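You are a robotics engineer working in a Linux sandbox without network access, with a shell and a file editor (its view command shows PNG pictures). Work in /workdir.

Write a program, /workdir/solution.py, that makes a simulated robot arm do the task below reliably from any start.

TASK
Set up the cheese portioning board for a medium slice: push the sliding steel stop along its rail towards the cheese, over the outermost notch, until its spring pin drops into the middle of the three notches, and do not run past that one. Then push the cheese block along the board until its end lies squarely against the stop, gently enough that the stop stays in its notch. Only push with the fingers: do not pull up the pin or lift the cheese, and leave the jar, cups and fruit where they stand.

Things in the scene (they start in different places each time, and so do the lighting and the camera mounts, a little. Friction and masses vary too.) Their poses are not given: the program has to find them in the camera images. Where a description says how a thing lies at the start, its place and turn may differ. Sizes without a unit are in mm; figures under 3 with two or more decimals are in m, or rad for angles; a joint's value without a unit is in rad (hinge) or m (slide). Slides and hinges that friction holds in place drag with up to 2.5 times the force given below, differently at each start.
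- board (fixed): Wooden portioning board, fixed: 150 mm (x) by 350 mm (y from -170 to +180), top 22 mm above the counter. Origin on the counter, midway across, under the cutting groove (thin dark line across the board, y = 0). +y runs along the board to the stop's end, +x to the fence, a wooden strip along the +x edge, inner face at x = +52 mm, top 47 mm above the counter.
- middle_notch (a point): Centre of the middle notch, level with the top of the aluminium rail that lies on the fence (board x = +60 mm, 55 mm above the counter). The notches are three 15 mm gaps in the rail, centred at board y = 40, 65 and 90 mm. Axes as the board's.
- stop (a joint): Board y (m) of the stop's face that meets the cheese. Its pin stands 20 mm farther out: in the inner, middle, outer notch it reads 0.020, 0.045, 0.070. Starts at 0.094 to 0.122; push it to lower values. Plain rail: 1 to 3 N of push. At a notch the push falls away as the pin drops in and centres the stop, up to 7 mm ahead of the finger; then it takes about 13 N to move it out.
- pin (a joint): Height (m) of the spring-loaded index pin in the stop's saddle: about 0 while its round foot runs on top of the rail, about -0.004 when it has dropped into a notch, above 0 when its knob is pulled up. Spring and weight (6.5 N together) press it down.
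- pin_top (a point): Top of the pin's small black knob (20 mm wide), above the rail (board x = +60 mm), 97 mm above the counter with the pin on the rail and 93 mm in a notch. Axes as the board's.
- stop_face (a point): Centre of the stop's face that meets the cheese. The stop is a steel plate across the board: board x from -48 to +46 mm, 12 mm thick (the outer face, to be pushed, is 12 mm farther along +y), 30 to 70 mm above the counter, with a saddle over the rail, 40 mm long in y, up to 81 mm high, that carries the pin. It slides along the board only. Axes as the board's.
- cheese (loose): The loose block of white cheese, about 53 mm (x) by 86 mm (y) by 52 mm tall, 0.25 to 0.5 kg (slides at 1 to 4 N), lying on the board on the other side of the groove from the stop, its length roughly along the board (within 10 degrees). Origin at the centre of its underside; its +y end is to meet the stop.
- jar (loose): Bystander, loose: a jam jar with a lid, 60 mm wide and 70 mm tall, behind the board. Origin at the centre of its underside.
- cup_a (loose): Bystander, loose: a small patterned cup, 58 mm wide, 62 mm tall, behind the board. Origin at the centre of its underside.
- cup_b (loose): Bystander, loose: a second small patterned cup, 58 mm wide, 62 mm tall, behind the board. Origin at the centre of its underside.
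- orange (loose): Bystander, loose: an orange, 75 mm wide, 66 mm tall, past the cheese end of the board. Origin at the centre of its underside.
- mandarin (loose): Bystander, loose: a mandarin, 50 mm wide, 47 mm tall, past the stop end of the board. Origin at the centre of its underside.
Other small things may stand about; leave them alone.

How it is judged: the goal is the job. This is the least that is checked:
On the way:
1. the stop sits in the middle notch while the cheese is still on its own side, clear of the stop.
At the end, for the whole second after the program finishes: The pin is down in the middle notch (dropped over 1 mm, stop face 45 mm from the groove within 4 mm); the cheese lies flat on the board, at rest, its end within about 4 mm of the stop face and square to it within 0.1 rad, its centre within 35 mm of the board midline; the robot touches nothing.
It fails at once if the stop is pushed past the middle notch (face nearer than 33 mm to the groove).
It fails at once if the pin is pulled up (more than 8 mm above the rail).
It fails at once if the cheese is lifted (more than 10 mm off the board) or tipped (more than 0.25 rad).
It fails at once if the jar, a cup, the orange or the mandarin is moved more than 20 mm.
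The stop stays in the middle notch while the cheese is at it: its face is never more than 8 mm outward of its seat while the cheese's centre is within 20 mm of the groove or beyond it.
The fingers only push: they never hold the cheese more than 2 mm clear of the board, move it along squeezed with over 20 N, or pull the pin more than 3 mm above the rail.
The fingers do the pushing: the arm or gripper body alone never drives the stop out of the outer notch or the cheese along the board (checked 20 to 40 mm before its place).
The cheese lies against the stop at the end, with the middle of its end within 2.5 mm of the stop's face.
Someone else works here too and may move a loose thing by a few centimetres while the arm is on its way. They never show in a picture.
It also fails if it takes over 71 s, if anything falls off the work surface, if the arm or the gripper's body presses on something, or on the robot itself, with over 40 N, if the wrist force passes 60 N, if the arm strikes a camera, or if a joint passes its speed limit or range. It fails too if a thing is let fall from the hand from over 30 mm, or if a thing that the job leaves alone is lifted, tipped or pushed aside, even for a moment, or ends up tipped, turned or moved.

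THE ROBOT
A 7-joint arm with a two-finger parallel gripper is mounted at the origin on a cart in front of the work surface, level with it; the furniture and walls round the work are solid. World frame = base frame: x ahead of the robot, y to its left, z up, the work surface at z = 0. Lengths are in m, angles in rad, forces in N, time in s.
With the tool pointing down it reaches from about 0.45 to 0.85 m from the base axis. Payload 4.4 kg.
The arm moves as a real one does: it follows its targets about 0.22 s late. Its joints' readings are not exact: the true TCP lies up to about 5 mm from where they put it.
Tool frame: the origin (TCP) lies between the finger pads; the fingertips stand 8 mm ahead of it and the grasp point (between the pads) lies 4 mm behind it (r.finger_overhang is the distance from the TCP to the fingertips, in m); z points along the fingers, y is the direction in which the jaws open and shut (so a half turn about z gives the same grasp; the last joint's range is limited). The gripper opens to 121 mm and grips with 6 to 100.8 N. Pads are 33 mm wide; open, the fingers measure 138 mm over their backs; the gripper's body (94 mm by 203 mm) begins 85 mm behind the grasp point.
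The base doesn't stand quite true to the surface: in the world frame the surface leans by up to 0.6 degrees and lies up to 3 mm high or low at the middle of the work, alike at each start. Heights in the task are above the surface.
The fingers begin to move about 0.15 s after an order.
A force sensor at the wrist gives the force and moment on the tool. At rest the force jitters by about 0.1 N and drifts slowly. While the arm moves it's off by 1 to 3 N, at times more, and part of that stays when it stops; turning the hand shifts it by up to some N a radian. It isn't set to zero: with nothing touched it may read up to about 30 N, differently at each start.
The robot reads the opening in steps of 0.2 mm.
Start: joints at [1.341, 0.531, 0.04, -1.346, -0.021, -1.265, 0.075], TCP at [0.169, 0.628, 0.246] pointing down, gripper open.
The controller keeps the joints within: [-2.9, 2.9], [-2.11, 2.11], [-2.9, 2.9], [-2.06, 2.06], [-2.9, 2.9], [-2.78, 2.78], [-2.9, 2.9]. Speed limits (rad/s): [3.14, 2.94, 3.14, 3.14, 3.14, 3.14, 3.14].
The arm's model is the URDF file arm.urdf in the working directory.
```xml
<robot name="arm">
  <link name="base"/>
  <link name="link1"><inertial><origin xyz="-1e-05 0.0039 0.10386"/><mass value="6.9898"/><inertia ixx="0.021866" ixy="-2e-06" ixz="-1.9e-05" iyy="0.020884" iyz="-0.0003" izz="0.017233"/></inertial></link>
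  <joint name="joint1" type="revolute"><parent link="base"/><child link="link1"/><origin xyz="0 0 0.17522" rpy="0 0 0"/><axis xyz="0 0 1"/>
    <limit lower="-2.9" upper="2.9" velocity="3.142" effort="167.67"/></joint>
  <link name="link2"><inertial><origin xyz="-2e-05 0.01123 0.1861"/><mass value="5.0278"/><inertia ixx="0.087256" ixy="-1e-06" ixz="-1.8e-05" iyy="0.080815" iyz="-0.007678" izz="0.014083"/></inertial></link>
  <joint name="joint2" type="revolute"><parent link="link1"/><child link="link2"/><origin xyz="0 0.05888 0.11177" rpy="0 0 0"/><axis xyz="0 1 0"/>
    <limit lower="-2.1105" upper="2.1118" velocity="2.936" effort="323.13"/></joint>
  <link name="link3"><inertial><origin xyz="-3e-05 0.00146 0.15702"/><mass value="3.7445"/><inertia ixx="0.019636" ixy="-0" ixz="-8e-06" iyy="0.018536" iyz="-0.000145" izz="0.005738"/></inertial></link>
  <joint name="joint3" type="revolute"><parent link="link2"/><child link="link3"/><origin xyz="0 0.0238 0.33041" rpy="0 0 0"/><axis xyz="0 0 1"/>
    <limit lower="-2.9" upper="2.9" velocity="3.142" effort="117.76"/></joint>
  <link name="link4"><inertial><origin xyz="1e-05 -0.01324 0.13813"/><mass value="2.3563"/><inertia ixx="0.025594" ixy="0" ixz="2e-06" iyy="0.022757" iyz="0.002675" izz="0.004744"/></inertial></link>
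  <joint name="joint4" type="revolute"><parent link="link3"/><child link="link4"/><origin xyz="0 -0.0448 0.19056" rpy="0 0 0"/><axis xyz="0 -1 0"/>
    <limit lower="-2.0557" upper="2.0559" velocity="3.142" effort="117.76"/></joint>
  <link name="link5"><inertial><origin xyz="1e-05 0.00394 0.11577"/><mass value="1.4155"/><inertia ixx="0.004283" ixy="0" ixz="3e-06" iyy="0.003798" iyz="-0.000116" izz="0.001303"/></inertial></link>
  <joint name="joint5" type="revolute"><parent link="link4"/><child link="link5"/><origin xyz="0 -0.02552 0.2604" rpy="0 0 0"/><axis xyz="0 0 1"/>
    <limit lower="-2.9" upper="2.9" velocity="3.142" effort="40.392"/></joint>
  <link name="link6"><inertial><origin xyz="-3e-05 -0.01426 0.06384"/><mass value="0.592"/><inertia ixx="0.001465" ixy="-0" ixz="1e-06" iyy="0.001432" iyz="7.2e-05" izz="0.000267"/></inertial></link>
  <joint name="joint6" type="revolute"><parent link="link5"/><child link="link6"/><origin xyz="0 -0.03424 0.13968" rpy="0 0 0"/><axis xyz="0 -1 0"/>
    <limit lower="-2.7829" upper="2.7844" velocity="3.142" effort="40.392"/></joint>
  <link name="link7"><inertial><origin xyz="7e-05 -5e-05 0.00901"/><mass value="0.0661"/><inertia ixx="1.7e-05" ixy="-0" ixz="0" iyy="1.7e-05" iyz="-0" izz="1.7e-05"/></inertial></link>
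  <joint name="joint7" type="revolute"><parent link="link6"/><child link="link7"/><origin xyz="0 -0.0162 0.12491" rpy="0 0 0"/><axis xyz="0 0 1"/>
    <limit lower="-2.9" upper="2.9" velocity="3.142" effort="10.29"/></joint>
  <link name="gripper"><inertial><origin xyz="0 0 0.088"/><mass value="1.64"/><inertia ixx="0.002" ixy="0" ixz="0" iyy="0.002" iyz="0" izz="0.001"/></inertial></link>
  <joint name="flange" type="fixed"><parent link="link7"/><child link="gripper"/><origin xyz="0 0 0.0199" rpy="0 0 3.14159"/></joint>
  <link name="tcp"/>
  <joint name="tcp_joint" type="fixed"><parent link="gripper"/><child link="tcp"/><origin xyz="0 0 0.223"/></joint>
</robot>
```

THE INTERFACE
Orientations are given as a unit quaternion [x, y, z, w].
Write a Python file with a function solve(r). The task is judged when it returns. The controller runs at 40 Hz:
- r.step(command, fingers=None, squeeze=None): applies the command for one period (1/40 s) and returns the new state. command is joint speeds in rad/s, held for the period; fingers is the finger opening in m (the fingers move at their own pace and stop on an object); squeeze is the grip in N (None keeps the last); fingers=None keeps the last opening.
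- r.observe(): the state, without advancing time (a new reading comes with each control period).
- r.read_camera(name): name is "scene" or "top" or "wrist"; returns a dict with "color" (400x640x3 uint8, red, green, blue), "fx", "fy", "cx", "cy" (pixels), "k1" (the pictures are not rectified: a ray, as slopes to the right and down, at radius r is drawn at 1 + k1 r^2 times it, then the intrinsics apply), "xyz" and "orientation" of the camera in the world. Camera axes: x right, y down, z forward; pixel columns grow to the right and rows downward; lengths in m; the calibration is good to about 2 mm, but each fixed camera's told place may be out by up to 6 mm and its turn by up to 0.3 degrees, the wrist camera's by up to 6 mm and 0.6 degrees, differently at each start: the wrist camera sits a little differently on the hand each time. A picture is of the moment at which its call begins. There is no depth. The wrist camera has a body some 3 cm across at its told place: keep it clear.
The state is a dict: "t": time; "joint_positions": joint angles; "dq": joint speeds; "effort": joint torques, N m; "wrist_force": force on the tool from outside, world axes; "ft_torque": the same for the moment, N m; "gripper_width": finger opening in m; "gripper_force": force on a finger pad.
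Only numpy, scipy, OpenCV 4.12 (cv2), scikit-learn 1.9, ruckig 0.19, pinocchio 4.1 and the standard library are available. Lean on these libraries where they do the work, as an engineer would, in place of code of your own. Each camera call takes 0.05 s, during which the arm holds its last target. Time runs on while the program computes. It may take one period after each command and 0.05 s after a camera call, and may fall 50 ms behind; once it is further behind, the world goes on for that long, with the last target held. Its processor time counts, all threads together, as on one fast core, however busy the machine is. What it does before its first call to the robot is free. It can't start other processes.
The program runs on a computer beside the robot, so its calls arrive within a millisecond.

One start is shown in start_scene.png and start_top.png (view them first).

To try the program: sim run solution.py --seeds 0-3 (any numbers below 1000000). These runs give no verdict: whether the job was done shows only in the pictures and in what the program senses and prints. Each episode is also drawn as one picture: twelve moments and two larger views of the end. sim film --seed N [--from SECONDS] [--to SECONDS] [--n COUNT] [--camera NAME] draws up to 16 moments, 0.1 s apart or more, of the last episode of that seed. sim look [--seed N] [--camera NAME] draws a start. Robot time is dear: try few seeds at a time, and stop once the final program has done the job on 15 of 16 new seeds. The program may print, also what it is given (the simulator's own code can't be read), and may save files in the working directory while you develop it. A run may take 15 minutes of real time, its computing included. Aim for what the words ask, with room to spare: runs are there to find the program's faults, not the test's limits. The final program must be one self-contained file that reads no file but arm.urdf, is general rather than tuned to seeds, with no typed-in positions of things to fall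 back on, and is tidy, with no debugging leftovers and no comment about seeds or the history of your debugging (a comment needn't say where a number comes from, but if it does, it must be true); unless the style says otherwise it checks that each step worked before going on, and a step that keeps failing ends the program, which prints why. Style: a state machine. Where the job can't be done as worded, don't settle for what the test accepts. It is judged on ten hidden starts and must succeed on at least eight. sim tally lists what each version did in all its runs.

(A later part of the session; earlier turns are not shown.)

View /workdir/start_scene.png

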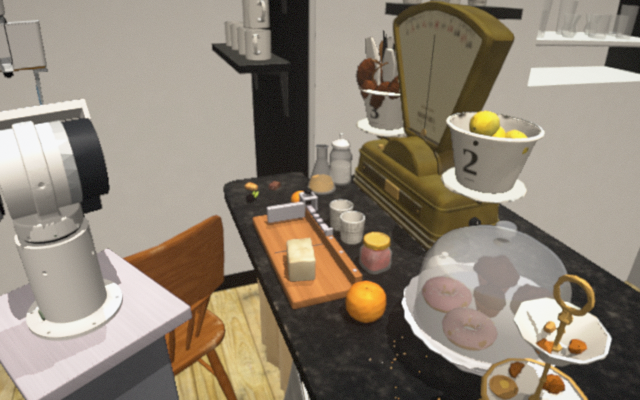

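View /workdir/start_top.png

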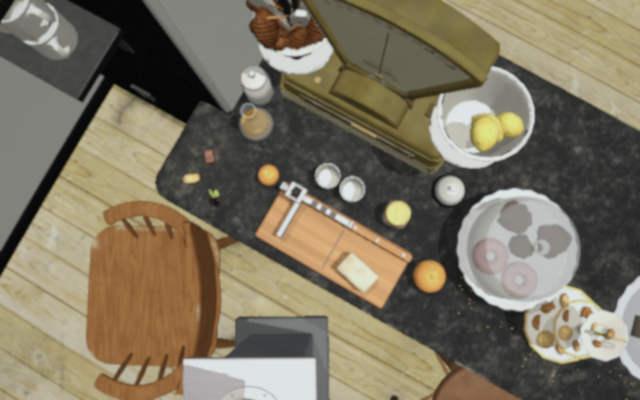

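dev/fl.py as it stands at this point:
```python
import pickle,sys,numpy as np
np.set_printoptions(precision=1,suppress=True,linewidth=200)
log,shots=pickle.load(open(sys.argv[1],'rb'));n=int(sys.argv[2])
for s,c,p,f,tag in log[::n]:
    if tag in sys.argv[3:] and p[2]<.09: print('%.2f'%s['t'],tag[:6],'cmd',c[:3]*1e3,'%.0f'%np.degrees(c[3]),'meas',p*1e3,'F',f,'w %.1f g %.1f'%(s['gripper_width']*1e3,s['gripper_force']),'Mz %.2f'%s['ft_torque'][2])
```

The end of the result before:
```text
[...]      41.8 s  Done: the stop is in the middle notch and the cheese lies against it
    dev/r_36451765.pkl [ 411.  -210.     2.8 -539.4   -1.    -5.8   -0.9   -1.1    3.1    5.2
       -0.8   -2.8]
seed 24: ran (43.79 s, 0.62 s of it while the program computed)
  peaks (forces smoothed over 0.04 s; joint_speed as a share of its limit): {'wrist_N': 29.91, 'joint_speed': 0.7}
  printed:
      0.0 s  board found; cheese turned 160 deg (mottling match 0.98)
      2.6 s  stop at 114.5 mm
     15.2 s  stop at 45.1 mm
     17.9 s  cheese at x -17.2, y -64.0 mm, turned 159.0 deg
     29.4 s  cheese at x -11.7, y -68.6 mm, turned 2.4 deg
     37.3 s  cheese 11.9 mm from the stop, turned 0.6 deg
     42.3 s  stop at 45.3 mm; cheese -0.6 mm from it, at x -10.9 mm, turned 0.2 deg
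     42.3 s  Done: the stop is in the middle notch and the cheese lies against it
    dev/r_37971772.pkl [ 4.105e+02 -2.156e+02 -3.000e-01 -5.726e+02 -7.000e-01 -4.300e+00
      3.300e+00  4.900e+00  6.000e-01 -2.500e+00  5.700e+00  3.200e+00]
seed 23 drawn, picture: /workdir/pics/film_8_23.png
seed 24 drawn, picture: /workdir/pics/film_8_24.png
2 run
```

```bash
cd /workdir; python dev/fl.py dev/r_36451765.pkl 6 TURN_CHEESE; echo;  python dev/fl.py dev/r_37971772.pkl 6 TURN_CHEESE; python dev/fl.py dev/r_37971772.pkl 8 SET_STOP; sim film --seed 24 --from 20.5 --to 28 --n 12 --camera wrist
```

View /workdir/pics/film_8_23.png

```text
20.27 TURN_C cmd [ -14.7 -124.8   79.6] -9 meas [ -14.6 -124.5   89.9] F [-0.3 -0.1 -0.9] w 69.0 g 0.0 Mz 0.91
20.42 TURN_C cmd [ -14.7 -124.8   77.4] -9 meas [ -14.6 -124.8   87.9] F [0.  0.  0.4] w 69.0 g 0.0 Mz 0.92
20.57 TURN_C cmd [ -14.7 -124.8   75.2] -9 meas [ -14.5 -124.8   86. ] F [-0.   0.1  0.3] w 69.0 g 0.0 Mz 0.91
20.72 TURN_C cmd [ -14.7 -124.8   72.9] -9 meas [ -14.6 -124.8   83.7] F [-0.4 -0.1  0.4] w 69.0 g 0.0 Mz 0.91
20.87 TURN_C cmd [ -14.7 -124.8   70.7] -9 meas [ -14.6 -124.8   81.4] F [-0.2 -0.   0.5] w 69.0 g 0.0 Mz 0.91
21.02 TURN_C cmd [ -14.7 -124.8   68.4] -9 meas [ -14.6 -124.8   79.2] F [0.2 0.3 0.1] w 69.0 g 0.0 Mz 0.91
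21.17 TURN_C cmd [ -14.7 -124.8   67.9] -9 meas [ -14.7 -124.9   77.1] F [-0.1 -0.1  0. ] w 69.0 g 0.0 Mz 0.91
21.32 TURN_C cmd [ -14.7 -124.8   63.4] -9 meas [ -14.6 -124.8   75.8] F [ 0.  -0.2  0.3] w 69.0 g 0.0 Mz 0.91
21.47 TURN_C cmd [ -14.7 -124.8   57.5] -9 meas [ -14.5 -124.7   72.2] F [0.1 0.  0.3] w 69.0 g 0.0 Mz 0.91
21.62 TURN_C cmd [ -14.7 -124.8   56. ] -9 meas [ -14.8 -124.9   66.9] F [-0.  -0.1 -0.1] w 69.0 g 0.0 Mz 0.91
21.77 TURN_C cmd [ -14.7 -124.8   56. ] -9 meas [ -14.9 -125.    64.4] F [ 0.1 -0.  -0.1] w 69.0 g 0.0 Mz 0.91
21.92 TURN_C cmd [ -14.7 -124.8   56. ] -9 meas [ -14.6 -124.9   64.2] F [-0.  -0.   0.1] w 69.0 g 0.0 Mz 0.90
22.07 TURN_C cmd [ -14.7 -124.8   56. ] -9 meas [ -14.6 -124.8   64.2] F [-0.1  0.1  0.1] w 69.0 g 0.0 Mz 0.91
22.22 TURN_C cmd [ -14.7 -124.8   56. ] -9 meas [ -14.6 -124.9   64.1] F [-0.1  0.  -0.1] w 60.6 g 0.0 Mz 0.91
22.37 TURN_C cmd [ -14.7 -124.8   56. ] -10 meas [ -14.7 -124.9   64.1] F [-0.1  0.1  0. ] w 58.1 g 0.0 Mz 0.92
22.52 TURN_C cmd [ -14.6 -124.1   56. ] -13 meas [ -14.7 -124.9   64.1] F [-0.3 -0.2 -0.1] w 58.1 g 0.0 Mz 0.91
22.67 TURN_C cmd [ -14.2 -120.5   56. ] -18 meas [ -14.7 -124.8   64. ] F [-0.3 -0.4  0.4] w 58.1 g 0.0 Mz 0.90
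22.82 TURN_C cmd [ -13.6 -114.9   56. ] -24 meas [ -14.4 -122.4   64. ] F [-0.9 -1.3  0.3] w 58.1 g 0.4 Mz 0.89
22.97 TURN_C cmd [ -12.8 -108.    56. ] -29 meas [ -14.  -117.6   63.9] F [-0.8 -0.5  1.2] w 58.1 g 0.6 Mz 0.86
23.12 TURN_C cmd [ -12.  -100.7   56. ] -35 meas [ -13.3 -111.3   63.7] F [ 0.2 -2.3  1.4] w 58.1 g 0.6 Mz 0.82
23.27 TURN_C cmd [-11.2 -93.9  56. ] -40 meas [ -12.5 -104.2   63.7] F [ 0.6 -1.8  1.7] w 58.1 g 0.5 Mz 0.76
23.42 TURN_C cmd [-10.5 -88.5  56. ] -46 meas [-11.7 -97.4  63.7] F [-0.5 -1.4  1. ] w 58.1 g 0.4 Mz 0.69
23.57 TURN_C cmd [-10.1 -85.4  56. ] -51 meas [-11.  -91.7  63.7] F [-0.7 -0.5 -0.1] w 58.1 g 0.3 Mz 0.63
23.72 TURN_C cmd [-10. -85.  56.] -56 meas [-10.6 -88.2  63.7] F [-0.6 -0.6 -0.2] w 58.1 g 0.2 Mz 0.57
23.87 TURN_C cmd [-10. -85.  56.] -62 meas [-10.4 -87.   63.7] F [-0.4 -0.7 -0.2] w 58.1 g 0.2 Mz 0.49
24.02 TURN_C cmd [-10. -85.  56.] -67 meas [-10.4 -86.7  63.7] F [-0.8 -0.3 -0.3] w 58.1 g 0.2 Mz 0.42
24.17 TURN_C cmd [-10. -85.  56.] -73 meas [-10.4 -86.7  63.7] F [-0.2 -0.4 -0.1] w 58.1 g 0.2 Mz 0.34
24.32 TURN_C cmd [-10. -85.  56.] -78 meas [-10.3 -86.6  63.7] F [-0.7  0.1  0.1] w 58.1 g 0.4 Mz 0.26
24.47 TURN_C cmd [-10. -85.  56.] -83 meas [-10.3 -86.6  63.7] F [-1.   0.3 -0.1] w 58.1 g 0.4 Mz 0.17
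24.62 TURN_C cmd [-10. -85.  56.] -89 meas [-10.3 -86.6  63.7] F [-0.4 -0.   0.3] w 58.1 g 0.4 Mz 0.08
24.77 TURN_C cmd [-10. -85.  56.] -94 meas [-10.3 -86.6  63.7] F [-0.7  0.1  0.6] w 58.1 g 0.4 Mz -0.01
24.92 TURN_C cmd [-10. -85.  56.] -98 meas [-10.3 -86.6  63.7] F [-0.9 -0.2 -0.6] w 58.1 g 0.4 Mz -0.09
25.07 TURN_C cmd [-10. -85.  56.] -98 meas [-10.3 -86.6  63.7] F [-0.7  0.3  0.5] w 58.1 g 0.4 Mz -0.16
25.22 TURN_C cmd [-10. -85.  56.] -98 meas [-10.2 -86.3  63.8] F [-1.1 -0.1 -0.9] w 58.1 g 0.3 Mz -0.17
25.37 TURN_C cmd [-10. -85.  56.] -98 meas [-10.1 -85.8  64. ] F [-1.2  0.3 -0.2] w 61.6 g 0.0 Mz -0.20

20.42 TURN_C cmd [-16.4 -65.8  78.2] 66 meas [-16.5 -66.   88.3] F [ 0.  -0.2  0.1] w 69.0 g 0.0 Mz 0.06
20.57 TURN_C cmd [-16.4 -65.8  75.9] 66 meas [-16.3 -65.8  86.7] F [-0.2  0.2  0. ] w 69.0 g 0.0 Mz 0.06
20.72 TURN_C cmd [-16.4 -65.8  73.7] 66 meas [-16.3 -65.7  84.5] F [0.2 0.  0.3] w 69.0 g 0.0 Mz 0.05
20.87 TURN_C cmd [-16.4 -65.8  71.4] 66 meas [-16.4 -65.9  82.2] F [-0.2 -0.3  0. ] w 69.0 g 0.0 Mz 0.07
21.02 TURN_C cmd [-16.4 -65.8  69.2] 66 meas [-16.4 -65.9  80. ] F [-0.1 -0.2 -0. ] w 69.0 g 0.0 Mz 0.05
21.17 TURN_C cmd [-16.4 -65.8  68. ] 66 meas [-16.4 -65.9  77.7] F [-0.1 -0.1 -0. ] w 69.0 g 0.0 Mz 0.05
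21.32 TURN_C cmd [-16.4 -65.8  65.4] 66 meas [-16.5 -66.   76.3] F [ 0.1 -0.1 -0.2] w 69.0 g 0.0 Mz 0.05
21.47 TURN_C cmd [-16.4 -65.8  59.4] 66 meas [-16.2 -65.8  73.8] F [-0.5 -0.   0.3] w 69.0 g 0.0 Mz 0.06
21.62 TURN_C cmd [-16.4 -65.8  56. ] 66 meas [-16.4 -65.9  68.6] F [-0.  -0.2 -0.2] w 69.0 g 0.0 Mz 0.05
21.77 TURN_C cmd [-16.4 -65.8  56. ] 66 meas [-16.7 -66.1  64.9] F [-0.3 -0.2 -0.2] w 69.0 g 0.0 Mz 0.05
21.92 TURN_C cmd [-16.4 -65.8  56. ] 66 meas [-16.5 -66.   64.3] F [-0.2 -0.1  0. ] w 69.0 g 0.0 Mz 0.05
22.07 TURN_C cmd [-16.4 -65.8  56. ] 66 meas [-16.3 -65.9  64.2] F [ 0.2 -0.   0.1] w 69.0 g 0.0 Mz 0.05
22.22 TURN_C cmd [-16.4 -65.8  56. ] 66 meas [-16.3 -65.9  64.2] F [0.  0.2 0.1] w 65.4 g 0.0 Mz 0.05
22.37 TURN_C cmd [-16.4 -65.8  56. ] 66 meas [-16.4 -65.9  64.1] F [ 0.2  0.1 -0. ] w 58.4 g 0.0 Mz 0.05
22.52 TURN_C cmd [-16.4 -65.8  56. ] 64 meas [-16.4 -65.9  64.1] F [ 0.3 -0.1 -0.2] w 58.1 g 0.0 Mz 0.06
22.67 TURN_C cmd [-15.8 -65.8  56. ] 58 meas [-16.4 -65.9  64. ] F [ 0.1  0.3 -0.1] w 58.1 g 0.0 Mz 0.07
22.82 TURN_C cmd [-14.8 -65.8  56. ] 51 meas [-16.5 -66.1  63.9] F [ 0.1  0.1 -0.5] w 58.1 g 0.1 Mz 0.08
22.97 TURN_C cmd [-13.5 -65.8  56. ] 45 meas [-15.6 -66.5  63.8] F [-0.1 -0.4  0.9] w 58.1 g 0.3 Mz 0.10
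23.12 TURN_C cmd [-12.2 -65.8  56. ] 38 meas [-14.4 -66.5  63.8] F [0.1 0.2 0.8] w 58.1 g 0.4 Mz 0.12
23.27 TURN_C cmd [-11.  -65.8  56. ] 32 meas [-13.2 -66.5  63.8] F [0.1 0.1 0.4] w 58.1 g 0.4 Mz 0.12
23.42 TURN_C cmd [-10.2 -65.8  56. ] 26 meas [-12.  -66.5  63.8] F [ 0.2 -0.7  0.5] w 58.1 g 0.4 Mz 0.13
23.57 TURN_C cmd [-10.  -65.8  56. ] 19 meas [-11.1 -66.5  63.8] F [-0.4  0.3  0.3] w 58.1 g 0.4 Mz 0.15
23.72 TURN_C cmd [-10.  -65.8  56. ] 13 meas [-10.7 -66.6  63.8] F [0.3 0.5 0.2] w 58.1 g 0.4 Mz 0.15
23.87 TURN_C cmd [-10.  -65.8  56. ] 6 meas [-10.6 -66.6  63.8] F [0.2 0.5 0.5] w 58.1 g 0.4 Mz 0.15
24.02 TURN_C cmd [-10.  -65.8  56. ] -0 meas [-10.6 -66.5  63.8] F [0.2 0.3 0. ] w 58.1 g 0.4 Mz 0.17
24.17 TURN_C cmd [-10.  -65.8  56. ] -7 meas [-10.6 -66.5  63.8] F [ 0.1  0.2 -0.3] w 58.1 g 0.4 Mz 0.17
24.32 TURN_C cmd [-10.  -65.8  56. ] -13 meas [-10.6 -66.5  63.8] F [ 0.6  0.4 -0.1] w 58.1 g 0.4 Mz 0.17
24.47 TURN_C cmd [-10.  -65.8  56. ] -19 meas [-10.6 -66.5  63.8] F [0.6 0.1 0.3] w 58.1 g 0.4 Mz 0.16
24.62 TURN_C cmd [-10.  -65.8  56. ] -26 meas [-10.6 -66.5  63.8] F [-0.1  0.  -0. ] w 58.1 g 0.4 Mz 0.15
24.77 TURN_C cmd [-10.  -65.8  56. ] -32 meas [-10.6 -66.5  63.8] F [ 0.2 -0.1  0.6] w 58.1 g 0.4 Mz 0.15
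24.92 TURN_C cmd [-10.  -65.8  56. ] -39 meas [-10.6 -66.5  63.8] F [-0.3  0.  -0.2] w 58.1 g 0.4 Mz 0.15
25.07 TURN_C cmd [-10.  -65.8  56. ] -45 meas [-10.6 -66.5  63.8] F [ 0.7  0.1 -0. ] w 58.1 g 0.4 Mz 0.12
25.22 TURN_C cmd [-10.  -65.8  56. ] -51 meas [-10.6 -66.5  63.8] F [-0.2 -0.1 -0.1] w 58.1 g 0.4 Mz 0.13
25.37 TURN_C cmd [-10.  -65.8  56. ] -58 meas [-10.6 -66.5  63.8] F [ 0.5  0.3 -1.1] w 58.1 g 0.4 Mz 0.11
25.52 TURN_C cmd [-10.  -65.8  56. ] -64 meas [-10.6 -66.5  63.8] F [ 0.5 -0.4  0.4] w 58.1 g 0.4 Mz 0.10
25.67 TURN_C cmd [-10.  -65.8  56. ] -71 meas [-10.6 -66.5  63.8] F [-0.3 -0.1  0.1] w 58.1 g 0.4 Mz 0.08
25.82 TURN_C cmd [-10.  -65.8  56. ] -77 meas [-10.6 -66.5  63.8] F [-0.1  0.2  0.1] w 58.1 g 0.4 Mz 0.06
25.97 TURN_C cmd [-10.  -65.8  56. ] -83 meas [-10.6 -66.5  63.8] F [ 0.3  0.1 -0.5] w 58.1 g 0.4 Mz 0.06
26.12 TURN_C cmd [-10.  -65.8  56. ] -90 meas [-10.6 -66.5  63.8] F [ 0.6 -0.4 -0. ] w 58.1 g 0.4 Mz 0.03
26.27 TURN_C cmd [-10.  -65.8  56. ] -96 meas [-10.6 -66.5  63.8] F [-0.  -0.6 -0.1] w 58.1 g 0.4 Mz 0.01
26.42 TURN_C cmd [-10.  -65.8  56. ] -98 meas [-10.6 -66.5  63.8] F [ 0.7 -0.4 -0. ] w 58.1 g 0.4 Mz 0.00
26.57 TURN_C cmd [-10.  -65.8  56. ] -98 meas [-10.6 -66.5  63.8] F [ 0.2 -0.1 -0.2] w 58.1 g 0.4 Mz -0.02
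26.72 TURN_C cmd [-10.  -65.8  56. ] -98 meas [-10.3 -66.2  63.9] F [ 0.3 -0.2 -0.5] w 58.1 g 0.2 Mz -0.01
26.87 TURN_C cmd [-10.  -65.8  56. ] -98 meas [-10.1 -66.1  64. ] F [ 0.5 -0.  -0.1] w 66.2 g 0.0 Mz -0.02
5.31 SET_ST cmd [  0.  150.9  74.5] -90 meas [  0.  151.2  84.9] F [ 0.1  0.4 -0.1] w 24.0 g 0.0 Mz -0.01
5.51 SET_ST cmd [  0.  150.9  71.5] -90 meas [  0.2 151.   82.5] F [-0.4  0.4  0. ] w 24.0 g 0.0 Mz -0.01
5.71 SET_ST cmd [  0.  150.9  68.5] -90 meas [  0.1 150.9  79.4] F [0.1 0.3 0.4] w 24.0 g 0.0 Mz -0.00
5.91 SET_ST cmd [  0.  150.9  65.5] -90 meas [  0.1 150.8  76.4] F [-0.3  0.2  0.2] w 24.0 g 0.0 Mz -0.01
6.11 SET_ST cmd [  0.  150.9  64. ] -90 meas [  0.1 150.8  73.4] F [0.3 0.2 0.1] w 24.0 g 0.0 Mz 0.00
6.31 SET_ST cmd [  0.  150.9  58.4] -90 meas [  0.1 150.9  71.5] F [0.2 0.4 0.3] w 24.0 g 0.0 Mz -0.00
6.51 SET_ST cmd [ -0.  150.9  50.4] -90 meas [  0.1 150.9  65.5] F [-0.3  0.3  0.4] w 24.0 g 0.0 Mz -0.01
6.71 SET_ST cmd [ -0.  150.9  45. ] -90 meas [ -0.  150.7  57.7] F [-0.1  0.2  0.3] w 24.0 g 0.0 Mz 0.00
6.91 SET_ST cmd [ -0.  150.9  45. ] -90 meas [ -0.  150.6  53.6] F [ 0.2  0.4 -0. ] w 24.0 g 0.0 Mz 0.00
7.11 SET_ST cmd [ -0.  150.9  45. ] -90 meas [  0.1 150.9  53.3] F [0.  0.2 0.2] w 24.0 g 0.0 Mz -0.01
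7.31 SET_ST cmd [ -0.  148.6  45. ] -90 meas [  0.1 150.7  53.2] F [ 0.1  0.1 -0.2] w 24.0 g 0.0 Mz -0.00
7.51 SET_ST cmd [ -0.  144.6  45. ] -90 meas [ -0.1 147.8  52.7] F [ 0.2  0.  -0.1] w 24.0 g 0.0 Mz 0.00
7.71 SET_ST cmd [ -0.  140.6  45. ] -90 meas [ -0.  143.9  52.8] F [ 0.3 -0.   0.1] w 24.0 g 0.0 Mz 0.00
7.91 SET_ST cmd [  0.  136.6  45. ] -90 meas [ -0.  141.8  52.9] F [-0.1  5.1  0.7] w 24.0 g 2.2 Mz -0.08
8.11 SET_ST cmd [ -0.  132.6  45. ] -90 meas [ -0.  137.5  52.8] F [0.  5.2 2.8] w 24.0 g 2.3 Mz -0.08
8.31 SET_ST cmd [  0.  128.6  45. ] -90 meas [ -0.1 132.9  52.8] F [-0.1  4.4  3.3] w 24.0 g 2.4 Mz -0.10
8.51 SET_ST cmd [ -0.  124.6  45. ] -90 meas [ -0.1 128.6  52.8] F [-0.4  5.   3.6] w 24.0 g 2.6 Mz -0.09
8.71 SET_ST cmd [  0.  120.6  45. ] -90 meas [ -0.1 124.4  52.9] F [-0.1  5.   2.3] w 24.0 g 2.2 Mz -0.08
8.91 SET_ST cmd [  0.  116.6  45. ] -90 meas [ -0.1 120.3  52.9] F [-0.3  5.   1.5] w 24.0 g 2.2 Mz -0.08
9.11 SET_ST cmd [  0.  112.6  45. ] -90 meas [ -0.1 116.2  52.9] F [-0.4  5.3  1.1] w 24.0 g 2.1 Mz -0.08
9.31 SET_ST cmd [  0.  108.6  45. ] -90 meas [ -0.1 112.2  53. ] F [-0.4  5.4  0.8] w 24.0 g 2.2 Mz -0.09
9.51 SET_ST cmd [  0.  104.6  45. ] -90 meas [ -0.1 108.1  53. ] F [-0.4  3.6  0.7] w 24.0 g 1.4 Mz -0.06
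9.71 SET_ST cmd [  0.  102.5  45. ] -90 meas [  0.  103.   53.1] F [-0.1 -0.   0. ] w 24.0 g 0.3 Mz -0.02
9.91 SET_ST cmd [  0. 101.  45.] -90 meas [  0.1 101.3  53.2] F [-0.1  0.2 -0.3] w 24.0 g 0.0 Mz -0.00
10.11 SET_ST cmd [ 0.  99.4 45. ] -90 meas [  0.1 100.5  53.2] F [-0.8  2.   0.7] w 24.0 g 0.9 Mz -0.05
10.31 SET_ST cmd [ 0.  97.8 45. ] -90 meas [ 0.1 99.7 53.3] F [-1.   4.   0.5] w 24.0 g 1.9 Mz -0.09
10.51 SET_ST cmd [ 0.  96.2 45. ] -90 meas [ 0.1 98.7 53.2] F [-1.1  6.6  3.6] w 24.0 g 3.3 Mz -0.14
10.71 SET_ST cmd [ 0.  94.6 45. ] -90 meas [ 0.1 98.1 53.3] F [-1.6 10.1  5.1] w 24.0 g 5.1 Mz -0.21
10.91 SET_ST cmd [ 0. 93. 45.] -90 meas [ 0.1 97.9 53.3] F [-2.6 14.2  8.4] w 24.0 g 6.7 Mz -0.28
11.11 SET_ST cmd [ 0.  91.4 45. ] -90 meas [ 0.1 97.4 53.3] F [-2.4 16.5  9.2] w 24.0 g 8.1 Mz -0.31
11.31 SET_ST cmd [ 0.  89.8 45. ] -90 meas [ 0.1 96.9 53.3] F [-2.9 19.3 12. ] w 24.0 g 9.7 Mz -0.36
11.51 SET_ST cmd [-0.  88.2 45. ] -90 meas [ 0.1 96.7 53.3] F [-3.2 22.9 14.2] w 24.0 g 11.4 Mz -0.41
11.71 SET_ST cmd [-0.  86.6 45. ] -90 meas [ 0.1 96.3 53.3] F [-3.3 21.9 14. ] w 24.0 g 10.0 Mz -0.37
11.91 SET_ST cmd [ 0. 85. 45.] -90 meas [ 0.1 87.4 53.2] F [ 0.6  1.4 -0.6] w 24.0 g 0.8 Mz -0.03
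12.11 SET_ST cmd [-0.  83.4 45. ] -90 meas [ 0.1 85.4 53.1] F [-1.   4.3  2.8] w 24.0 g 2.1 Mz -0.09
12.31 SET_ST cmd [-0.  81.8 45. ] -90 meas [ 0.1 83.5 53.1] F [0.  4.1 3.2] w 24.0 g 2.0 Mz -0.07
12.51 SET_ST cmd [ 0.  80.2 45. ] -90 meas [ 0.1 81.4 53. ] F [0.3 2.6 2. ] w 24.0 g 1.3 Mz -0.04
12.71 SET_ST cmd [ 0.  78.6 45. ] -90 meas [ 0.  79.5 52.8] F [0.4 1.5 1.1] w 24.0 g 0.5 Mz -0.01
12.91 SET_ST cmd [ 0.  78.5 45. ] -90 meas [-0.2 77.9 52.7] F [-0.  -0.1 -0.4] w 24.0 g 0.0 Mz -0.00
13.11 SET_ST cmd [ 0.  78.5 45. ] -90 meas [-0.1 77.9 52.9] F [-0.1 -0.1 -0.1] w 24.0 g 0.0 Mz 0.00
13.31 SET_ST cmd [ 0.  77.7 45. ] -90 meas [-0.  77.9 53. ] F [-0.2  0.1 -0.1] w 24.0 g 0.0 Mz -0.00
13.51 SET_ST cmd [ 0.  76.9 45. ] -90 meas [ 0.1 77.4 53.1] F [0.2 0.2 0. ] w 24.0 g 0.0 Mz -0.00
13.71 SET_ST cmd [ 0.  76.1 45. ] -90 meas [-0.  76.6 53.1] F [ 0.2  0.  -0.3] w 24.0 g 0.0 Mz -0.01
13.91 SET_ST cmd [-0.  75.3 45. ] -90 meas [-0.1 75.9 53.1] F [ 0.1 -0.2  0.2] w 24.0 g 0.0 Mz -0.00
14.11 SET_ST cmd [ 0.  74.5 45. ] -90 meas [-0.  75.6 53.1] F [-1.   3.1  1.1] w 24.0 g 1.6 Mz -0.08
14.31 SET_ST cmd [ 0.  74.3 45. ] -90 meas [-0.1 75.  53.1] F [-0.8  4.9  1.3] w 24.0 g 2.3 Mz -0.10
14.51 SET_ST cmd [-0.  76.4 45. ] -90 meas [-0.  74.7 53.1] F [-1.6  4.2  1.8] w 24.0 g 1.9 Mz -0.10
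14.71 SET_ST cmd [-0.  82.7 45. ] -90 meas [ 0.1 76.1 53.2] F [0.1 0.1 0.1] w 24.0 g 0.0 Mz -0.00
picture: /workdir/pics/part_0_24.png
```

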